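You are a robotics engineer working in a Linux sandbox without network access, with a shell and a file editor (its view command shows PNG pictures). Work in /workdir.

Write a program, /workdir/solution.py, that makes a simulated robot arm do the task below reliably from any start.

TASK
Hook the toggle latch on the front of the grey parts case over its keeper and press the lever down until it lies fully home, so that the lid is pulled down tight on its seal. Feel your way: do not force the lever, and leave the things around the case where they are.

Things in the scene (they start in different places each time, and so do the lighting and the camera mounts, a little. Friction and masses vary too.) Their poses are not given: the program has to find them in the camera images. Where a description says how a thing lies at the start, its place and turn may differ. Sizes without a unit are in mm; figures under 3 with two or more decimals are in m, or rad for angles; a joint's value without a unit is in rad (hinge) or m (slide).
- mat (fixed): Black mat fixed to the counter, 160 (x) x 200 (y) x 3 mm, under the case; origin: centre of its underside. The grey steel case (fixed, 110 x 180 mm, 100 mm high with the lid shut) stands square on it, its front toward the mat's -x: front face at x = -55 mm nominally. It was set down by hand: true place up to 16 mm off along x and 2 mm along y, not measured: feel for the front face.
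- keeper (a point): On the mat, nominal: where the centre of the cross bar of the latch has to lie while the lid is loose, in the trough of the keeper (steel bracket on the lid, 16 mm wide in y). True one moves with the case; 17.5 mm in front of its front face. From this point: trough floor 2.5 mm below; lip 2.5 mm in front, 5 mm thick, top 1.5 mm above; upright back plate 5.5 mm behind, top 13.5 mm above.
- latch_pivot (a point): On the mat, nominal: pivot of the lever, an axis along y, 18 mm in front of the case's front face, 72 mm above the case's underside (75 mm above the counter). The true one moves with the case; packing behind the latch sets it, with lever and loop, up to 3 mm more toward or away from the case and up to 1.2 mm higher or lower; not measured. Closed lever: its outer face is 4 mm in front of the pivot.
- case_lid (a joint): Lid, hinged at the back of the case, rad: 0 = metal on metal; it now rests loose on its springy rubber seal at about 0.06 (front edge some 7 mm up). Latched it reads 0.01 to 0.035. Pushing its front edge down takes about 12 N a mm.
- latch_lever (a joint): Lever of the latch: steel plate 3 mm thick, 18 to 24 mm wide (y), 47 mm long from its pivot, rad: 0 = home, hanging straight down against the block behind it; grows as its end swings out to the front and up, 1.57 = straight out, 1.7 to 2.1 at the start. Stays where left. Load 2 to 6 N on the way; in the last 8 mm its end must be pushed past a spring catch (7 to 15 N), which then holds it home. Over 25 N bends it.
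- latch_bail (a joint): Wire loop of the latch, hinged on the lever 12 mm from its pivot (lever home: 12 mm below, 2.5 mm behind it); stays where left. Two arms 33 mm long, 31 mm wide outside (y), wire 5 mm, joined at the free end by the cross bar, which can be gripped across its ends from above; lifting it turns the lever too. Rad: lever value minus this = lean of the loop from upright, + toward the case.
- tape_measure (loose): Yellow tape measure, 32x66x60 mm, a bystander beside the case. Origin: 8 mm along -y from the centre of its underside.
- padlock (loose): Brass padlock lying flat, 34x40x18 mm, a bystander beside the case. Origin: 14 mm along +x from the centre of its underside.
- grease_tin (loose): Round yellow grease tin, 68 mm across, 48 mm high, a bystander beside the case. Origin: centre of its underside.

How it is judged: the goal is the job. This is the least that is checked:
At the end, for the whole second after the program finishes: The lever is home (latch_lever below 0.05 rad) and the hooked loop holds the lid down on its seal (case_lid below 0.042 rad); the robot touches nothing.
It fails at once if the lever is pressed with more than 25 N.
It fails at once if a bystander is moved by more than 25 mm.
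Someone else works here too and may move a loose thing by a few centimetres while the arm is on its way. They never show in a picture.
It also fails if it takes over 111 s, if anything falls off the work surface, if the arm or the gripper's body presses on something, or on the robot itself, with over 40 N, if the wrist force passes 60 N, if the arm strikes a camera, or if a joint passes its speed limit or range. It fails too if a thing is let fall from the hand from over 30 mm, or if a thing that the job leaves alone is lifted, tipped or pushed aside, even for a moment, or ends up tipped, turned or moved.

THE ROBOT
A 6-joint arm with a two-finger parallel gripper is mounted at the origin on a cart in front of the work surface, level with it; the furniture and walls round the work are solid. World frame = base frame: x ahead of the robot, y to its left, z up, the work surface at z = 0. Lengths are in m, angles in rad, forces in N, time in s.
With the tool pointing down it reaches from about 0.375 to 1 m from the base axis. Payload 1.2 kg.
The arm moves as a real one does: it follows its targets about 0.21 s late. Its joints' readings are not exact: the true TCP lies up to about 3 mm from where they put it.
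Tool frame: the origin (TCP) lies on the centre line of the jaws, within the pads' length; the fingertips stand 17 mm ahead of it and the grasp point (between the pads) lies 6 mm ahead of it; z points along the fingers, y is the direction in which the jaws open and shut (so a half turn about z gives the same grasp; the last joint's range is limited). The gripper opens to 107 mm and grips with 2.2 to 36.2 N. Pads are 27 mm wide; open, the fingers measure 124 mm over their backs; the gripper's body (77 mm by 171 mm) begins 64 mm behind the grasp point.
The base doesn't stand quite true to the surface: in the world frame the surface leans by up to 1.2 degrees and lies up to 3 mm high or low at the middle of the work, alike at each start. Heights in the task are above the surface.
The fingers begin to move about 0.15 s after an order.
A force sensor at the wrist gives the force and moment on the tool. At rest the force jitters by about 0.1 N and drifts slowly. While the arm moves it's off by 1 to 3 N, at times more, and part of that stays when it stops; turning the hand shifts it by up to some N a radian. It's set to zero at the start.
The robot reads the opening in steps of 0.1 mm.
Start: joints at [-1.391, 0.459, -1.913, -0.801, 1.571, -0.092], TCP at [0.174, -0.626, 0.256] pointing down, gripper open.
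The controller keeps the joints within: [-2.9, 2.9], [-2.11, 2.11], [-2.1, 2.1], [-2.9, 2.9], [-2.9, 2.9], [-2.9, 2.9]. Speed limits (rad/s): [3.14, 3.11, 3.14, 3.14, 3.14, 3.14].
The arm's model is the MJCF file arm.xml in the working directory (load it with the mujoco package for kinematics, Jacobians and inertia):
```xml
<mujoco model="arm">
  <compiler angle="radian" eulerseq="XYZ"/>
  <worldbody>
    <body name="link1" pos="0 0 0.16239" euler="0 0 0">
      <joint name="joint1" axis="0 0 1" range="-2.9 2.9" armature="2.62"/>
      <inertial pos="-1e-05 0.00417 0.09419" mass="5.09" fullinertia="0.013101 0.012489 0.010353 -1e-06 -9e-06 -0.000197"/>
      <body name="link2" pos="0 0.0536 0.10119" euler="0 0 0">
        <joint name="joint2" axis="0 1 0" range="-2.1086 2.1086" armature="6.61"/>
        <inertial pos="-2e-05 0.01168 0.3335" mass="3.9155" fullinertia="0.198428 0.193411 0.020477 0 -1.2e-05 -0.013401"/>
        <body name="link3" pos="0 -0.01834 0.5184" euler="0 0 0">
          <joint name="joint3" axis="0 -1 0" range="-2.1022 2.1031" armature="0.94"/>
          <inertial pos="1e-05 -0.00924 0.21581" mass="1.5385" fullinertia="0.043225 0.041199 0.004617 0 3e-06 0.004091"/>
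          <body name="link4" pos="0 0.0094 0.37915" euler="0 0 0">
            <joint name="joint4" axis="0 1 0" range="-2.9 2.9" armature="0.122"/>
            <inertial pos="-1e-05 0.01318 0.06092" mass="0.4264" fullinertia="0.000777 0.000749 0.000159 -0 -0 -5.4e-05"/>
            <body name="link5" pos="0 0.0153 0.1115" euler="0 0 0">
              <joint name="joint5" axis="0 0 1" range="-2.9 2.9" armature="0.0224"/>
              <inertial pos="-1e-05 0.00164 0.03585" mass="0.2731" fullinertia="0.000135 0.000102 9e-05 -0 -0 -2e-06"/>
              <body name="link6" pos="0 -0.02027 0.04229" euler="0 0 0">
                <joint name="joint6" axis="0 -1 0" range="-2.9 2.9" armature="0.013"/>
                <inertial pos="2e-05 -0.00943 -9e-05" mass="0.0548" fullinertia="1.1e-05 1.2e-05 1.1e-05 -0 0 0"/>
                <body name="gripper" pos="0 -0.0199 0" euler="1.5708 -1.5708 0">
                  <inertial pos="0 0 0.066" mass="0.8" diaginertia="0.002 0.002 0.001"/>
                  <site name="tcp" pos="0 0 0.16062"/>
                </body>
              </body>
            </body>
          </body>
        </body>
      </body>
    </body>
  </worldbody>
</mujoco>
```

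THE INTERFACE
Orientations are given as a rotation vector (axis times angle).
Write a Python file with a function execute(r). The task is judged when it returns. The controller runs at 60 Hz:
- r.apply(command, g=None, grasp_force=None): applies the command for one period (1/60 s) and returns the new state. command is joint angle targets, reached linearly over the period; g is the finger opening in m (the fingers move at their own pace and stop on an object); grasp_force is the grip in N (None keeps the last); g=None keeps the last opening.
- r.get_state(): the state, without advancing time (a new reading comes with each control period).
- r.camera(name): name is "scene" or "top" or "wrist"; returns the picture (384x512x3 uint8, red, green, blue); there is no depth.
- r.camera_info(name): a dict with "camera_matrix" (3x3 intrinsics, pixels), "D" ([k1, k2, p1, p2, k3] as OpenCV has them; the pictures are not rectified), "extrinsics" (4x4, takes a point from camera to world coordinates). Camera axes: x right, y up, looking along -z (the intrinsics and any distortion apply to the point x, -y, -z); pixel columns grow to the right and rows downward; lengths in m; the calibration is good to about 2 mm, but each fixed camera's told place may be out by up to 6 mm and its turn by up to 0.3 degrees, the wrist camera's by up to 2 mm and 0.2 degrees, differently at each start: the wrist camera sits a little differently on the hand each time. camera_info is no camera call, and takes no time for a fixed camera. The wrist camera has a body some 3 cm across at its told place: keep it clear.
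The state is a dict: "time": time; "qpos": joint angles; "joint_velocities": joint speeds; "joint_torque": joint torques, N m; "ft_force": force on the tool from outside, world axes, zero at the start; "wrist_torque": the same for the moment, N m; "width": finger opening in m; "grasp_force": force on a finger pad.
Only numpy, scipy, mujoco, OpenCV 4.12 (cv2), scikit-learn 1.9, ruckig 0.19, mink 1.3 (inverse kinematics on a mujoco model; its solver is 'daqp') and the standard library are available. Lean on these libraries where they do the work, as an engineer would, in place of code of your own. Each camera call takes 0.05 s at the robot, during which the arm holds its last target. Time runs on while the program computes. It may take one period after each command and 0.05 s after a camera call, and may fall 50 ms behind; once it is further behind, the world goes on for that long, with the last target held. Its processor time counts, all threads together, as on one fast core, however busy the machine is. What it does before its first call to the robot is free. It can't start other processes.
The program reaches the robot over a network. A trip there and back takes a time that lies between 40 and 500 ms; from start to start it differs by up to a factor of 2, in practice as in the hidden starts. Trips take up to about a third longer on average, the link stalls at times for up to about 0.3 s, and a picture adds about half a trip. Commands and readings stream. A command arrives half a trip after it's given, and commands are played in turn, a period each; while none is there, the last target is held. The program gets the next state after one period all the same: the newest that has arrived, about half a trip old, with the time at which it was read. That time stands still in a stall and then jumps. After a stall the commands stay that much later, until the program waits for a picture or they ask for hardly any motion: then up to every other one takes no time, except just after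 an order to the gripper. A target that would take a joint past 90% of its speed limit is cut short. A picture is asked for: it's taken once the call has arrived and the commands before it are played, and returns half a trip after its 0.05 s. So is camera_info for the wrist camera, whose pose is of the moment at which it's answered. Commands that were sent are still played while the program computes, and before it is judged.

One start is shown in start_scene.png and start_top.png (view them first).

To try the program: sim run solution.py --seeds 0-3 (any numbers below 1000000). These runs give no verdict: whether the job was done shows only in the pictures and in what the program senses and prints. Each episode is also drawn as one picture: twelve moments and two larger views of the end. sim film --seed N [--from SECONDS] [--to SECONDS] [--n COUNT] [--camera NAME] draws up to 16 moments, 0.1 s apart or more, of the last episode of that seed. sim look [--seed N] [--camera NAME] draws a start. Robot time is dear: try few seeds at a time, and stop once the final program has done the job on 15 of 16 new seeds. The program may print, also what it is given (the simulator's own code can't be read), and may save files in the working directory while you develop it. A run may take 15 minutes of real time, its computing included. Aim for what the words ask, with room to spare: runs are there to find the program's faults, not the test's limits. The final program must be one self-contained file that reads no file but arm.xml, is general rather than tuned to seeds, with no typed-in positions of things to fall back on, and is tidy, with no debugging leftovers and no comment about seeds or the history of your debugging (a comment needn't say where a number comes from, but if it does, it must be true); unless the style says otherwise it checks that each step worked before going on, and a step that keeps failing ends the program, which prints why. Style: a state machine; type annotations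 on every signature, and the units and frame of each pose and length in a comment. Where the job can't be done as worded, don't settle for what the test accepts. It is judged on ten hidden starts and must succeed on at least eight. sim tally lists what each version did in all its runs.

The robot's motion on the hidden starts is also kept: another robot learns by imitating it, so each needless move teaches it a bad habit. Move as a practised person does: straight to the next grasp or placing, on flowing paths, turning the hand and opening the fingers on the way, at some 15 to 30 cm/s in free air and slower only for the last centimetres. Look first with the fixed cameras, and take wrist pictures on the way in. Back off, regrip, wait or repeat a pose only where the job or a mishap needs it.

View /workdir/start_scene.png

View /workdir/start_top.png

```bash
cd /workdir; ls -la; sim --help; sim run --help; sim look --help; sim film --help; nproc
```

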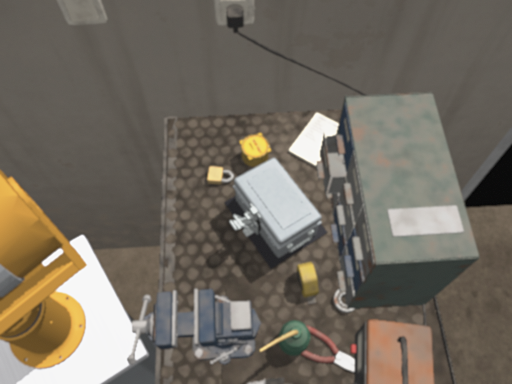

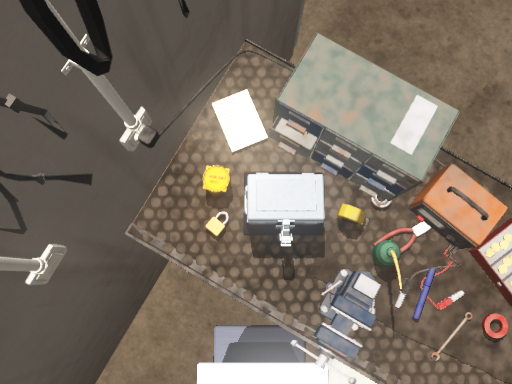

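```text
total 508
drwxr-xr-x  3 agent agent   4096 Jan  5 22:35 .
drwxr-xr-x 23 root  root    4096 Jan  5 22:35 ..
-rw-r--r--  1 agent agent   2074 Jan  1  1970 arm.xml
drwxr-xr-x  2 agent agent   4096 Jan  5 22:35 pics
-rw-r--r--  1 agent agent 229111 Jan  1  1970 start_scene.png
-rw-r--r--  1 agent agent 274020 Jan  1  1970 start_top.png
usage: sim [-h] {run,look,film,tally} ...

positional arguments:
  {run,look,film,tally}

options:
  -h, --help            show this help message and exit
usage: sim run [-h] [--seeds SEEDS] [--film] program

positional arguments:
  program

options:
  -h, --help     show this help message and exit
  --seeds SEEDS
  --film
usage: sim look [-h] [--seed SEED] [--camera CAMERA]

options:
  -h, --help       show this help message and exit
  --seed SEED
  --camera CAMERA
usage: sim film [-h] [--seed SEED] [--from START] [--to STOP] [--n N]
                [--camera CAMERA]

options:
  -h, --help       show this help message and exit
  --seed SEED
  --from START
  --to STOP
  --n N
  --camera CAMERA
4
```

```bash
cd /workdir; for s in 0 1 2 3; do sim look --seed $s --camera top; done; sim look --seed 0 --camera wrist; sim look --seed 1;  ls -la pics; sim tally; python -c "import matplotlib, PIL; print('ok')"
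```

```text
picture: /workdir/pics/look_1.png
picture: /workdir/pics/look_2.png
picture: /workdir/pics/look_3.png
picture: /workdir/pics/look_4.png
picture: /workdir/pics/look_5.png
picture: /workdir/pics/look_6.png
total 1660
drwxr-xr-x 2 agent agent   4096 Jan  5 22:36 .
drwxr-xr-x 3 agent agent   4096 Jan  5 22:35 ..
-rw-r--r-- 1 agent agent 283077 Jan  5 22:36 look_1.png
-rw-r--r-- 1 agent agent 286617 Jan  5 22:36 look_2.png
-rw-r--r-- 1 agent agent 279907 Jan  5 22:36 look_3.png
-rw-r--r-- 1 agent agent 287123 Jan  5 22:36 look_4.png
-rw-r--r-- 1 agent agent 314368 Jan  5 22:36 look_5.png
-rw-r--r-- 1 agent agent 227917 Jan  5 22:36 look_6.png
no runs yet
Traceback (most recent call last):
  File "<string>", line 1, in <module>
    import matplotlib, PIL; print('ok')
    ^^^^^^^^^^^^^^^^^^^^^^
ModuleNotFoundError: No module named 'matplotlib'
```

```bash
cd /workdir; python -c "
import cv2,numpy as np
I=[cv2.imread(f'pics/look_{i}.png') for i in range(1,7)]
print([i.shape for i in I])
cv2.imwrite('m.png',np.vstack([np.hstack(I[:3]),np.hstack(I[3:])]))"
```

View /workdir/m.png

```text
[(384, 512, 3), (384, 512, 3), (384, 512, 3), (384, 512, 3), (384, 512, 3), (384, 512, 3)]
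```

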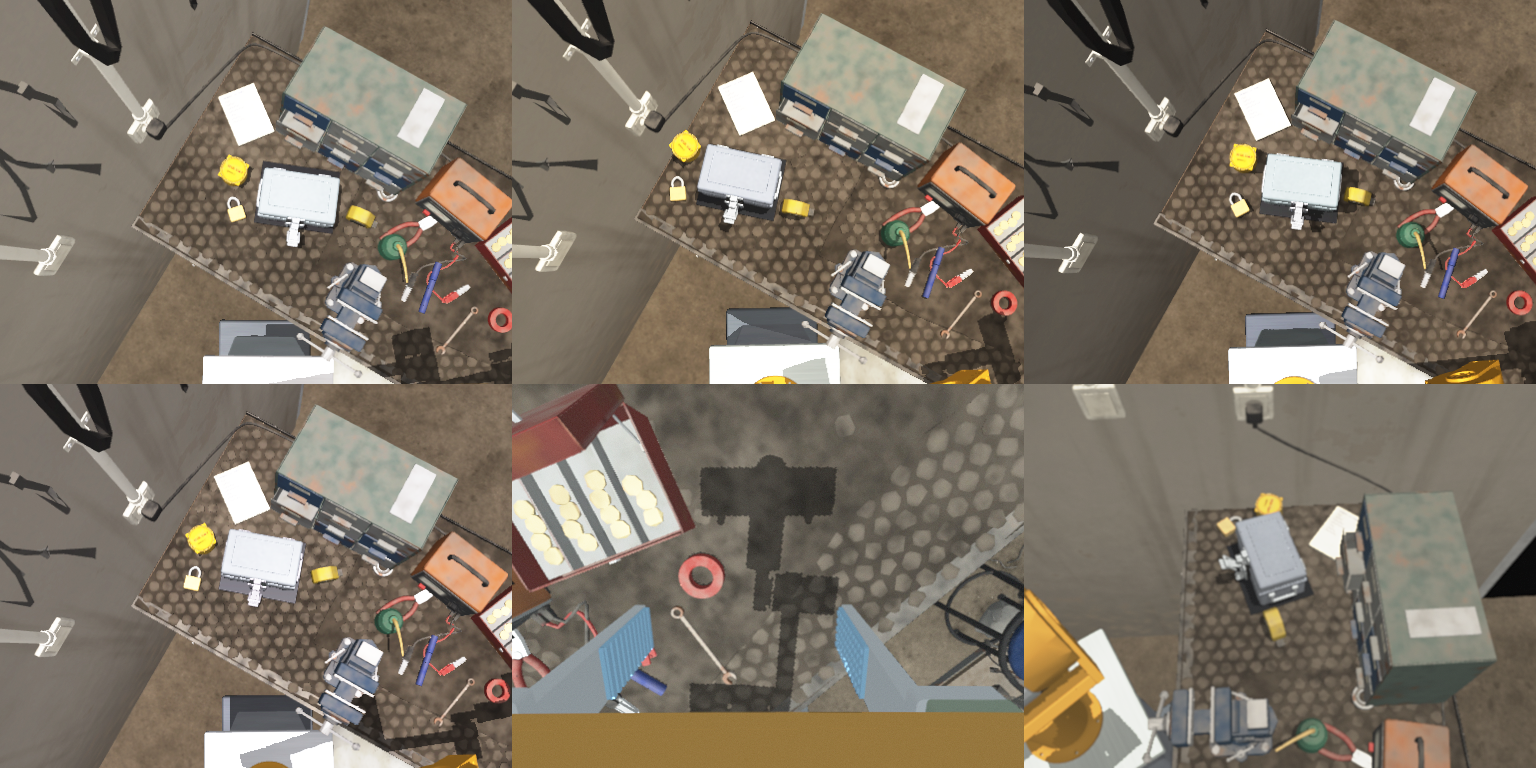

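```bash
cd /workdir; mkdir -p d; cat > p0.py <<'E'
import numpy as np, cv2, pickle, time
def execute(r):
    np.set_printoptions(precision=4,suppress=True)
    out={}
    for n in ['scene','top','wrist']:
        t=r.get_state()['time']
        out[n]=(r.camera(n),r.camera_info(n)); print(n,out[n][1],t)
    out['s']=r.get_state(); print(out['s'])
    pickle.dump(out,open(f'd/p0_{int(time.time()*1000)}.pkl','wb'))
E
sim run p0.py --seeds 0; ls d
```

```text
seed 0: ran (2.42 s)
  peaks (forces smoothed over 0.04 s; joint_speed as a share of its limit): {'wrist_N': 0.02, 'joint_speed': 0.0}
  printed:
    scene {'camera_matrix': array([[492.4147,   0.    , 257.8515],
           [  0.    , 492.4147, 186.1015],
           [  0.    ,   0.    ,   1.    ]]), 'D': array([-0.0039,  0.    ,  0.    ,  0.    ,  0.    ]), 'extrinsics': array([[ 0.8406,  0.4839, -0.2433,  0.2524],
           [-0.5416,  0.7441, -0.3912, -0.4341],
           [-0.0082,  0.4606,  0.8876,  1.0624],
           [ 0.    ,  0.    ,  0.    ,  1.    ]])} 0.0
    top {'camera_matrix': array([[550.6278,   0.    , 259.3648],
           [  0.    , 550.6278, 190.8707],
           [  0.    ,   0.    ,   1.    ]]), 'D': array([-0.0362,  0.    ,  0.    ,  0.    ,  0.    ]), 'extrinsics': array([[ 0.0026,  0.9872, -0.1593,  0.3397],
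           [-1.    ,  0.0032,  0.0034,  0.0282],
           [ 0.0039,  0.1593,  0.9872,  1.3868],
           [ 0.    ,  0.    ,  0.    ,  1.    ]])} 0.2167
    wrist {'camera_matrix': array([[292.7492,   0.    , 257.0974],
           [  0.    , 292.7492, 189.8995],
           [  0.    ,   0.    ,   1.    ]]), 'D': array([0.0101, 0.    , 0.    , 0.    , 0.    ]), 'extrinsics': array([[-0.9634,  0.2585,  0.0712,  0.1783],
           [-0.2681, -0.9285, -0.2569, -0.7002],
           [-0.0003, -0.2666,  0.9638,  0.3952],
           [ 0.    ,  0.    ,  0.    ,  1.    ]])} 0.5583
    {'time': 1.025, 'qpos': array([-1.3914,  0.4585, -1.9133, -0.8   ,  1.5708, -0.0924]), 'joint_velocities': array([-0.0003,  0.0018, -0.0007, -0.0006, -0.0003, -0.0012]), 'joint_torque': array([ -0.1847, -23.315 ,   8.1994,  -1.9466,  -0.0088,   0.0006]), 'ft_force': array([ 0.3458,  0.0892, -0.229 ]), 'wrist_torque': array([-0.005 ,  0.0011, -0.0014]), 'grasp_force': 0.0, 'width': 0.10678499999999999}
1 run
p0_1799188663130.pkl
```

```bash
cd /workdir; cat > k.py <<'E'
import numpy as np, cv2, pickle, glob, mujoco
np.set_printoptions(precision=4,suppress=True)
o=pickle.load(open(glob.glob('d/p0*')[0],'rb'))
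m=mujoco.MjModel.from_xml_path('arm.xml');d=mujoco.MjData(m)
d.qpos[:]=o['s']['qpos'];mujoco.mj_kinematics(m,d)
T=np.eye(4);T[:3,:3]=d.site_xmat[0].reshape(3,3);T[:3,3]=d.site_xpos[0]
print(T);print(np.linalg.inv(T)@o['wrist'][1]['extrinsics']); print(d.xpos)
def bp(n,u,v,z):
    c=o[n][1];p=cv2.undistortPoints(np.array([[[u,v]]],float),c['camera_matrix'],c['D'])[0,0]
    E=c['extrinsics'];r=E[:3,:3]@[p[0],-p[1],-1];return E[:3,3]+r*(z-E[2,3])/r[2]
for u,v in [(263,168),(340,176),(336,222),(258,214),(293,244)]:print(bp('top',u,v,.1))
for z in (.25,.3,.35):
  print(z,[bp('top',u,v,z) for u,v in [(283,81),(418,169)]],[bp('scene',u,v,z) for u,v in [(346,97),(372,262)]])
im=o['top'][0][140:270,220:390,::-1];cv2.imwrite('m.png',cv2.resize(im,None,fx=6,fy=6,interpolation=cv2.INTER_CUBIC))
E
python k.py
```

View /workdir/m.png

```text
[[ 0.2685 -0.9633 -0.0002  0.1744]
 [-0.9633 -0.2685  0.0009 -0.6258]
 [-0.0009 -0.0001 -1.      0.2553]
 [ 0.      0.      0.      1.    ]]
[[-0.0004  0.9641  0.2657  0.0726]
 [ 1.      0.0003  0.0003  0.0162]
 [ 0.0002  0.2657 -0.9641 -0.14  ]
 [ 0.      0.      0.      1.    ]]
[[ 0.      0.      0.    ]
 [ 0.      0.      0.1624]
 [ 0.0527  0.0096  0.2636]
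 [ 0.0756 -0.2195  0.7284]
 [ 0.132  -0.4774  0.4562]
 [ 0.1669 -0.5844  0.4561]
 [ 0.1745 -0.626   0.4358]
 [ 0.1745 -0.626   0.4159]]
[0.6026 0.0153 0.1   ]
[ 0.5839 -0.1681  0.1   ]
[ 0.4739 -0.1564  0.1   ]
[0.4923 0.0269 0.1   ]
[ 0.4221 -0.055   0.1   ]
0.25 [array([ 0.7642, -0.0262,  0.25  ]), array([ 0.5711, -0.3109,  0.25  ])] [array([ 0.7379, -0.0016,  0.25  ]), array([ 0.56  , -0.3065,  0.25  ])]
0.3 [array([ 0.7456, -0.0238,  0.3   ]), array([ 0.5609, -0.2959,  0.3   ])] [array([ 0.708 , -0.0282,  0.3   ]), array([ 0.541 , -0.3143,  0.3   ])]
0.35 [array([ 0.7269, -0.0214,  0.35  ]), array([ 0.5507, -0.281 ,  0.35  ])] [array([ 0.6781, -0.0548,  0.35  ]), array([ 0.5221, -0.3222,  0.35  ])]
```

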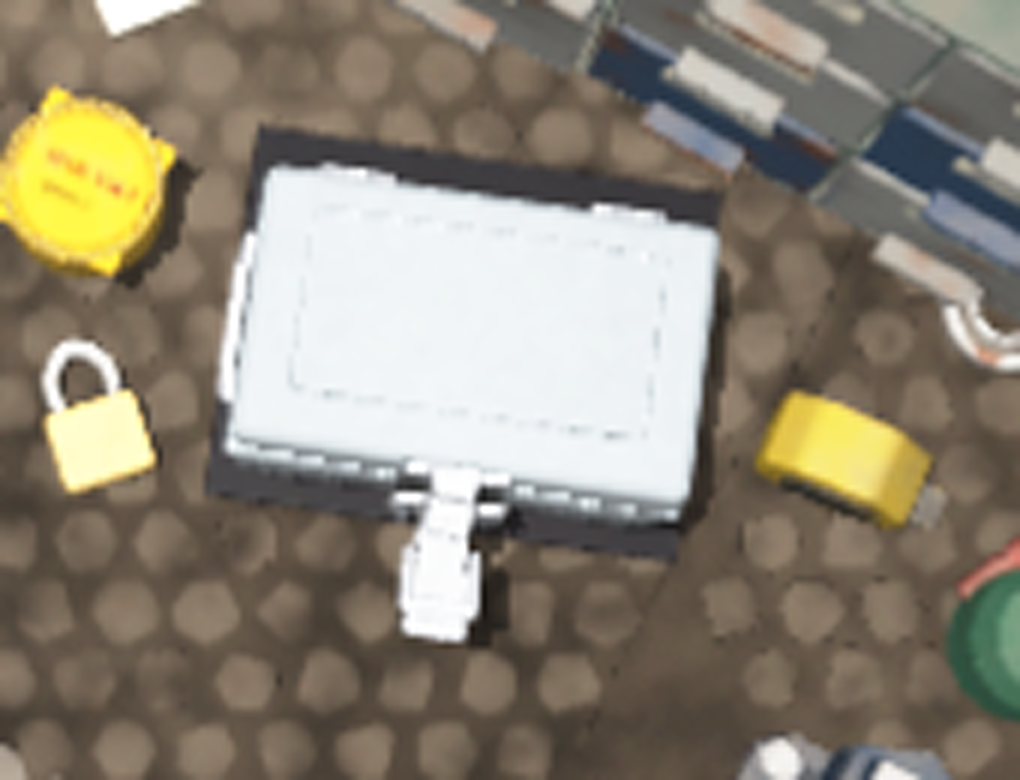

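```bash
cd /workdir; for s in $(seq 4 27); do p=$(sim look --seed $s --camera top | cut -d' ' -f2); mv $p d/top_$s.png; done; for s in 0 1 2 3; do cp pics/look_$((s+1)).png d/top_$s.png; done
python -c "
import cv2,numpy as np
I=[cv2.imread(f'd/top_{i}.png')[90:290,130:390] for i in range(4,28)]
cv2.imwrite('m.png',np.vstack([np.hstack(I[i:i+6]) for i in range(0,24,6)]))"
```

View /workdir/m.png

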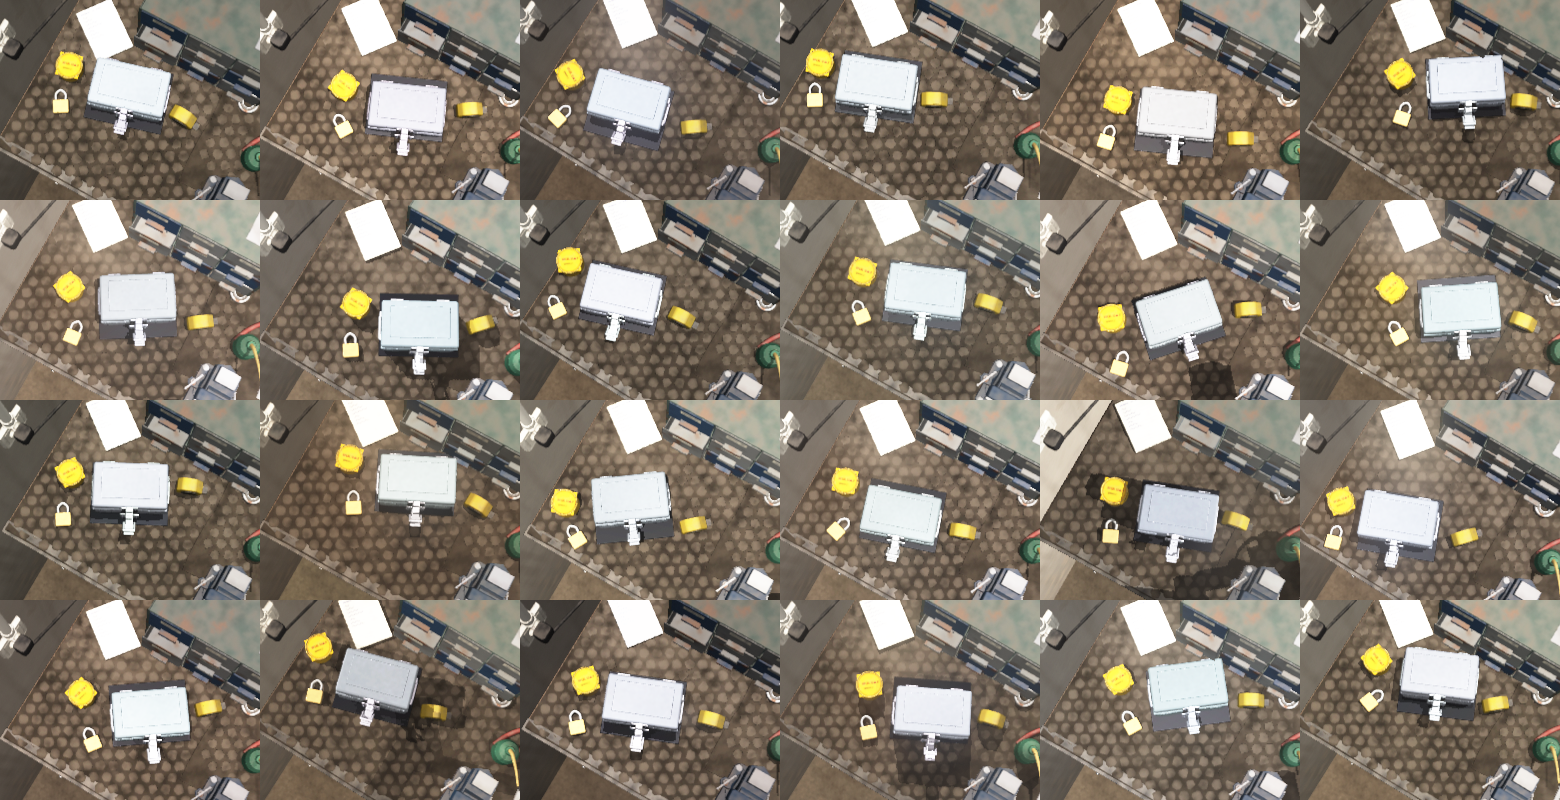

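```bash
cd /workdir; cat > lib.py <<'E'
import numpy as np, cv2, mujoco, pickle, time
from scipy.spatial.transform import Rotation as Rot
np.set_printoptions(precision=4,suppress=True,linewidth=160)
cv2.setNumThreads(1)
DT=1/60
M=mujoco.MjModel.from_xml_path('arm.xml');D=mujoco.MjData(M)
def fk(q):
    D.qpos[:]=q;mujoco.mj_kinematics(M,D)
    T=np.eye(4);T[:3,:3]=D.site_xmat[0].reshape(3,3);T[:3,3]=D.site_xpos[0];return T
def ik(T,q):
    q=np.array(q,float);J=np.zeros((6,6))
    for i in range(60):
        C=fk(q);e=np.r_[T[:3,3]-C[:3,3],cv2.Rodrigues(T[:3,:3]@C[:3,:3].T)[0].ravel()]
        if np.abs(e).max()<2e-5 and i:break
        mujoco.mj_comPos(M,D);mujoco.mj_jacSite(M,D,J[:3],J[3:],0)
        dq=np.linalg.solve(J.T@J+1e-8*np.eye(6),J.T@e);q+=dq*min(1,.3/(1e-12+np.abs(dq).max()))
    return q
def project(c,P):
    E=c['extrinsics'];p=(P-E[:3,3])@E[:3,:3];x=p[...,0]/-p[...,2];y=p[...,1]/p[...,2]
    r2=x*x+y*y;k=c['D'];f=1+r2*(k[0]+r2*(k[1]+r2*k[4]));K=c['camera_matrix']
    return np.stack([K[0,0]*x*f+K[0,2],K[1,1]*y*f+K[1,2]],-1)
def coarse(im,c):
    s=.004;xs=np.arange(.25,.95,s);ys=np.arange(-.45,.45,s)
    G=np.stack([*np.meshgrid(xs,ys,indexing='ij'),np.full((len(xs),len(ys)),.106)],-1)
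    g=cv2.remap(cv2.GaussianBlur(np.sqrt(im.min(2).astype('f4')),(0,0),.7),project(c,G).astype('f4'),None,cv2.INTER_LINEAR,borderMode=cv2.BORDER_REPLICATE)
    a=np.arange(-32,33)*s;X,Y=np.meshgrid(a,a,indexing='ij');best=(-1,)
    for yaw in np.radians(np.arange(-45,46,3)):
        u=X*np.cos(yaw)+Y*np.sin(yaw);v=-X*np.sin(yaw)+Y*np.cos(yaw)
        d=np.minimum(np.maximum(abs(u)-.056,abs(v)-.091),np.maximum(abs(u+.08)-.03,abs(v)-.014))
        t=np.clip(.5-d/s,0,1).astype('f4')
        R=cv2.matchTemplate(g,t,cv2.TM_CCOEFF_NORMED,mask=(d<.02).astype('f4'))
        R=np.nan_to_num(R,posinf=0);i,j=np.unravel_index(R.argmax(),R.shape)
        if R[i,j]>best[0]:best=(R[i,j],xs[i+32],ys[j+32],yaw)
    return best
def frame(x,y,z,yaw):
    T=np.eye(4);T[:3,:3]=Rot.from_euler('z',yaw).as_matrix();T[:3,3]=x,y,z;return T
def tool(F,p,tilt=0,yaw=0):
    T=np.eye(4);T[:3,:3]=Rot.from_euler('yz',[np.pi-tilt,yaw]).as_matrix();T[:3,3]=p;return F@T
E
cat > t1.py <<'E'
from lib import *
import glob
o=pickle.load(open(glob.glob('d/p0*')[0],'rb'));c=o['top'][1]
for s in range(28):
    im=cv2.imread(f'd/top_{s}.png')[...,::-1];t=time.process_time();b=coarse(im,c)
    F=frame(b[1],b[2],0,b[3])@frame(-.055,0,0,0)
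    print(s,np.array(b),round(time.process_time()-t,2),ik(tool(F,[-.06,0,.11]),[0,.5,-1.9,2.3,-1.57,0]),[round(ik(tool(F,p,np.radians(a)),[0,.5,-1.9,2.3,-1.57,0])[2],2) for p,a in [([-.075,0,.1],0),([-.075,0,.06],10),([-.04,0,.045],15),([-.04,0,.045],25)]])
E
python t1.py | sed 's/np.float64//g'
```

```text
0 [ 0.9251  0.534  -0.066  -0.1571] 0.28 [-0.2559  0.7872 -1.7818  2.1434 -1.5708 -0.0988] [(-1.83), (-1.94), (-1.9), (-2.01)]
1 [ 0.9076  0.586   0.098  -0.2094] 0.15 [ 0.129   0.8639 -1.5756  2.2729 -1.5708  0.3385] [(-1.62), (-1.73), (-1.69), (-1.8)]
2 [ 0.9201  0.57   -0.018  -0.1047] 0.15 [-0.1451  0.8237 -1.682   2.2067 -1.5708 -0.0404] [(-1.73), (-1.84), (-1.8), (-1.92)]
3 [ 0.9205  0.59    0.018  -0.1571] 0.15 [-0.0504  0.8501 -1.6119  2.2504 -1.5708  0.1066] [(-1.66), (-1.77), (-1.73), (-1.85)]
4 [ 0.881   0.578   0.026  -0.2094] 0.15 [-0.0216  0.8385 -1.6426  2.2313 -1.5708  0.1878] [(-1.69), (-1.8), (-1.76), (-1.87)]
5 [ 0.9286  0.53   -0.018  -0.1047] 0.15 [-0.1591  0.7792 -1.8042  2.129  -1.5708 -0.0544] [(-1.85), (-1.96), (-1.92), (-2.04)]
6 [ 0.9298  0.55    0.074  -0.2618] 0.15 [ 0.0988  0.8183 -1.6965  2.1975 -1.5708  0.3606] [(-1.74), (-1.84), (-1.8), (-1.9)]
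7 [ 0.9344  0.59    0.102  -0.1571] 0.15 [ 0.1244  0.8669 -1.5679  2.2776 -1.5708  0.2815] [(-1.61), (-1.72), (-1.68), (-1.8)]
8 [ 0.933   0.518   0.006  -0.1047] 0.15 [-0.1043  0.7671 -1.8387  2.1066 -1.5708  0.0004] [(-1.88), (-1.99), (-1.95), (-2.07)]
9 [ 0.9002  0.598  -0.062   0.0524] 0.15 [-0.2631  0.8626 -1.579   2.2708 -1.5708 -0.3154] [(-1.63), (-1.74), (-1.7), (-1.82)]
10 [0.9301 0.554  0.006  0.0524] 0.15 [-0.137   0.8049 -1.7331  2.1744 -1.5708 -0.1894] [(-1.78), (-1.89), (-1.85), (-1.97)]
11 [ 0.9225  0.494  -0.046   0.    ] 0.15 [-0.2785  0.7447 -1.9038  2.064  -1.5708 -0.2785] [(-1.95), (-2.06), (-2.01), (-2.13)]
12 [ 0.9418  0.566   0.09   -0.2094] 0.15 [ 0.1175  0.8378 -1.6444  2.2302 -1.5708  0.3269] [(-1.69), (-1.79), (-1.75), (-1.86)]
13 [ 0.9287  0.574  -0.014  -0.1047] 0.15 [-0.1351  0.8283 -1.6696  2.2145 -1.5708 -0.0304] [(-1.72), (-1.83), (-1.79), (-1.91)]
14 [0.94   0.518  0.002  0.3142] 0.15 [-0.2287  0.7733 -1.8211  2.1181 -1.5708 -0.5428] [(-1.86), (-1.96), (-1.92), (-2.02)]
15 [ 0.9051  0.53   -0.05    0.0524] 0.15 [-0.2777  0.7827 -1.7945  2.1352 -1.5708 -0.3301] [(-1.84), (-1.95), (-1.91), (-2.02)]
16 [ 0.9191  0.586   0.022  -0.0524] 0.15 [-0.068   0.843  -1.6305  2.2389 -1.5708 -0.0156] [(-1.68), (-1.8), (-1.75), (-1.87)]
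17 [ 0.9358  0.602  -0.042  -0.0524] 0.15 [-0.1968  0.8633 -1.5771  2.2719 -1.5708 -0.1444] [(-1.63), (-1.75), (-1.7), (-1.83)]
18 [0.9341 0.554  0.07   0.1047] 0.15 [-0.0045  0.8097 -1.72    2.1827 -1.5708 -0.1092] [(-1.77), (-1.88), (-1.84), (-1.96)]
19 [ 0.9523  0.514   0.042  -0.2094] 0.15 [ 0.0148  0.77   -1.8303  2.1121 -1.5708  0.2242] [(-1.87), (-1.97), (-1.94), (-2.04)]
20 [ 0.9368  0.518   0.002  -0.1571] 0.15 [-0.0992  0.768  -1.8361  2.1083 -1.5708  0.0578] [(-1.88), (-1.99), (-1.95), (-2.06)]
21 [ 0.9364  0.506   0.094  -0.1571] 0.15 [ 0.1305  0.7713 -1.8267  2.1144 -1.5708  0.2876] [(-1.87), (-1.97), (-1.93), (-2.03)]
22 [ 0.9399  0.518  -0.022   0.1047] 0.15 [-0.2327  0.7681 -1.8357  2.1086 -1.5708 -0.3374] [(-1.88), (-1.99), (-1.95), (-2.06)]
23 [ 0.9009  0.598   0.054  -0.2618] 0.15 [ 0.0487  0.8704 -1.5587  2.2833 -1.5708  0.3105] [(-1.61), (-1.71), (-1.67), (-1.79)]
24 [ 0.9185  0.546   0.038  -0.1571] 0.15 [-0.0092  0.8014 -1.7427  2.1683 -1.5708  0.1479] [(-1.79), (-1.9), (-1.85), (-1.97)]
25 [ 0.9361  0.522  -0.03   -0.0524] 0.15 [-0.2064  0.771  -1.8274  2.114  -1.5708 -0.154 ] [(-1.87), (-1.98), (-1.94), (-2.06)]
26 [ 0.9183  0.582  -0.018   0.1571] 0.15 [-0.2047  0.8404 -1.6375  2.2346 -1.5708 -0.3617] [(-1.69), (-1.8), (-1.75), (-1.87)]
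27 [ 0.8771  0.614  -0.002  -0.1047] 0.15 [-0.1002  0.8776 -1.54    2.2948 -1.5708  0.0045] [(-1.59), (-1.71), (-1.66), (-1.79)]
```

```bash
cd /workdir; cat > t2.py <<'E'
from lib import *
q0=np.array([-1.391, 0.459, -1.913, -0.801, 1.571, -0.092])
F=frame(.534,-.066,0,-.157)@frame(-.055,0,0,0)
q1=ik(tool(F,[-.04,0,.2]),[0,.5,-1.9,2.3,-1.57,0]);print(q1)
pp=None;L=0
for s in np.linspace(0,1,21):
    q=q0+(q1-q0)*s;q[1]-=.0*np.sin(np.pi*s);T=fk(q)
    P=np.array([[x,y,z,1] for x in(-.04,.04) for y in (-.086,.086) for z in(-.16,-.058)]+[[0,.062,.017,1],[0,-.062,.017,1],[.09,.016,-.14,1]])@T.T
    if pp is not None:L+=np.linalg.norm(T[:3,3]-pp)
    pp=T[:3,3]
    print(round(s,2),T[:3,3],T[:3,2],'low',P[P[:,2].argmin(),:3],'j4',D.xpos[4],'j6',D.xpos[6],round(L,2))
E
python t2.py
```

```text
[-0.2514  0.6753 -1.6784  2.3587 -1.5708 -0.0944]
0.0 [ 0.1748 -0.6261  0.2552] [ 0.0002  0.0002 -1.    ] low [ 0.1151 -0.6427  0.2382] j4 [ 0.1322 -0.4776  0.456 ] j6 [ 0.1748 -0.6261  0.4357] 0
0.05 [ 0.1731 -0.5956  0.2338] [-0.1882  0.1137 -0.9755] low [ 0.2275 -0.5724  0.2086] j4 [ 0.1604 -0.4744  0.4538] j6 [ 0.2071 -0.6161  0.4099] 0.04
0.1 [ 0.1692 -0.5665  0.2223] [-0.3808  0.1921 -0.9045] low [ 0.2157 -0.5354  0.1905] j4 [ 0.1887 -0.4695  0.4514] j6 [ 0.238  -0.6011  0.3855] 0.07
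0.15 [ 0.1648 -0.5413  0.2198] [-0.5652  0.2241 -0.7939] low [ 0.2008 -0.5018  0.1839] j4 [ 0.2169 -0.4629  0.4491] j6 [ 0.2669 -0.5817  0.3631] 0.09
0.2 [ 0.1621 -0.5218  0.2248] [-0.7281  0.2037 -0.6545] low [ 0.1853 -0.4747  0.1877] j4 [ 0.245  -0.4545  0.4466] j6 [ 0.2936 -0.5585  0.3429] 0.11
0.25 [ 0.1632 -0.5086  0.235 ] [-0.8562  0.1303 -0.5   ] low [ 0.2595 -0.4681  0.1968] j4 [ 0.2728 -0.4444  0.4441] j6 [ 0.3178 -0.5321  0.3252] 0.13
0.3 [ 0.1701 -0.5015  0.2478] [-0.9384  0.0093 -0.3455] low [ 0.2502 -0.4414  0.1996] j4 [ 0.3002 -0.4326  0.4416] j6 [ 0.3395 -0.5032  0.3102] 0.15
0.35 [ 0.1839 -0.499   0.2606] [-0.9672 -0.1485 -0.2061] low [ 0.2431 -0.4209  0.208 ] j4 [ 0.3271 -0.4191  0.439 ] j6 [ 0.3585 -0.4722  0.2978] 0.17
0.4 [ 0.2052 -0.4988  0.2709] [-0.9398 -0.328  -0.0955] low [ 0.3557 -0.4825  0.1999] j4 [ 0.3534 -0.4038  0.4364] j6 [ 0.3749 -0.4396  0.2882] 0.19
0.45 [ 0.2338 -0.4984  0.2769] [-0.8588 -0.5117 -0.0245] low [ 0.3669 -0.4442  0.1915] j4 [ 0.3791 -0.3869  0.4337] j6 [ 0.3888 -0.406   0.2813] 0.22
0.5 [ 0.2681 -0.4947  0.2772] [-0.732  -0.6813  0.    ] low [ 0.3757 -0.4049  0.1861] j4 [ 0.4039 -0.3684  0.4309] j6 [ 0.4002 -0.3717  0.2772] 0.25
0.55 [ 0.3062 -0.4851  0.2713] [-0.572  -0.8199 -0.0245] low [ 0.3821 -0.3647  0.1836] j4 [ 0.4278 -0.3482  0.4282] j6 [ 0.4094 -0.3371  0.2758] 0.29
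0.6 [ 0.3452 -0.4674  0.2599] [-0.3946 -0.9139 -0.0955] low [ 0.3858 -0.3239  0.1844] j4 [ 0.4507 -0.3265  0.4253] j6 [ 0.4165 -0.3025  0.2771] 0.34
0.65 [ 0.3824 -0.4403  0.244 ] [-0.2175 -0.954  -0.2061] low [ 0.452  -0.3816  0.1802] j4 [ 0.4724 -0.3032  0.4224] j6 [ 0.4217 -0.2681  0.2812] 0.39
0.7 [ 0.4149 -0.4034  0.2257] [-0.0581 -0.9366 -0.3455] low [ 0.4663 -0.3234  0.1681] j4 [ 0.493  -0.2785  0.4195] j6 [ 0.4254 -0.2343  0.2881] 0.44
0.75 [ 0.4402 -0.3571  0.2073] [ 0.0684 -0.8633 -0.5   ] low [ 0.4719 -0.2609  0.1616] j4 [ 0.5122 -0.2525  0.4165] j6 [ 0.4279 -0.2013  0.2976] 0.5
0.8 [ 0.4569 -0.3029  0.1916] [ 0.1508 -0.7409 -0.6545] low [ 0.4972 -0.2789  0.1477] j4 [ 0.53   -0.2251  0.4134] j6 [ 0.4297 -0.1692  0.3098] 0.55
0.85 [ 0.4642 -0.2428  0.1811] [ 0.1828 -0.5799 -0.7939] low [ 0.4968 -0.2056  0.14  ] j4 [ 0.5463 -0.1965  0.4103] j6 [ 0.4312 -0.1382  0.3244] 0.62
0.9 [ 0.4628 -0.1793  0.1781] [ 0.1641 -0.3936 -0.9045] low [ 0.4869 -0.1313  0.1428] j4 [ 0.561  -0.1668  0.4072] j6 [ 0.4331 -0.1082  0.3414] 0.68
0.95 [ 0.4539 -0.1146  0.1841] [ 0.0997 -0.196  -0.9755] low [ 0.4701 -0.0586  0.1571] j4 [ 0.574 -0.136  0.404] j6 [ 0.4359 -0.0793  0.3602] 0.74
1.0 [ 0.4402 -0.0511  0.2   ] [ 0.  0. -1.] low [ 0.4305 -0.1124  0.183 ] j4 [ 0.5853 -0.1042  0.4008] j6 [ 0.4402 -0.0511  0.3805] 0.81
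```

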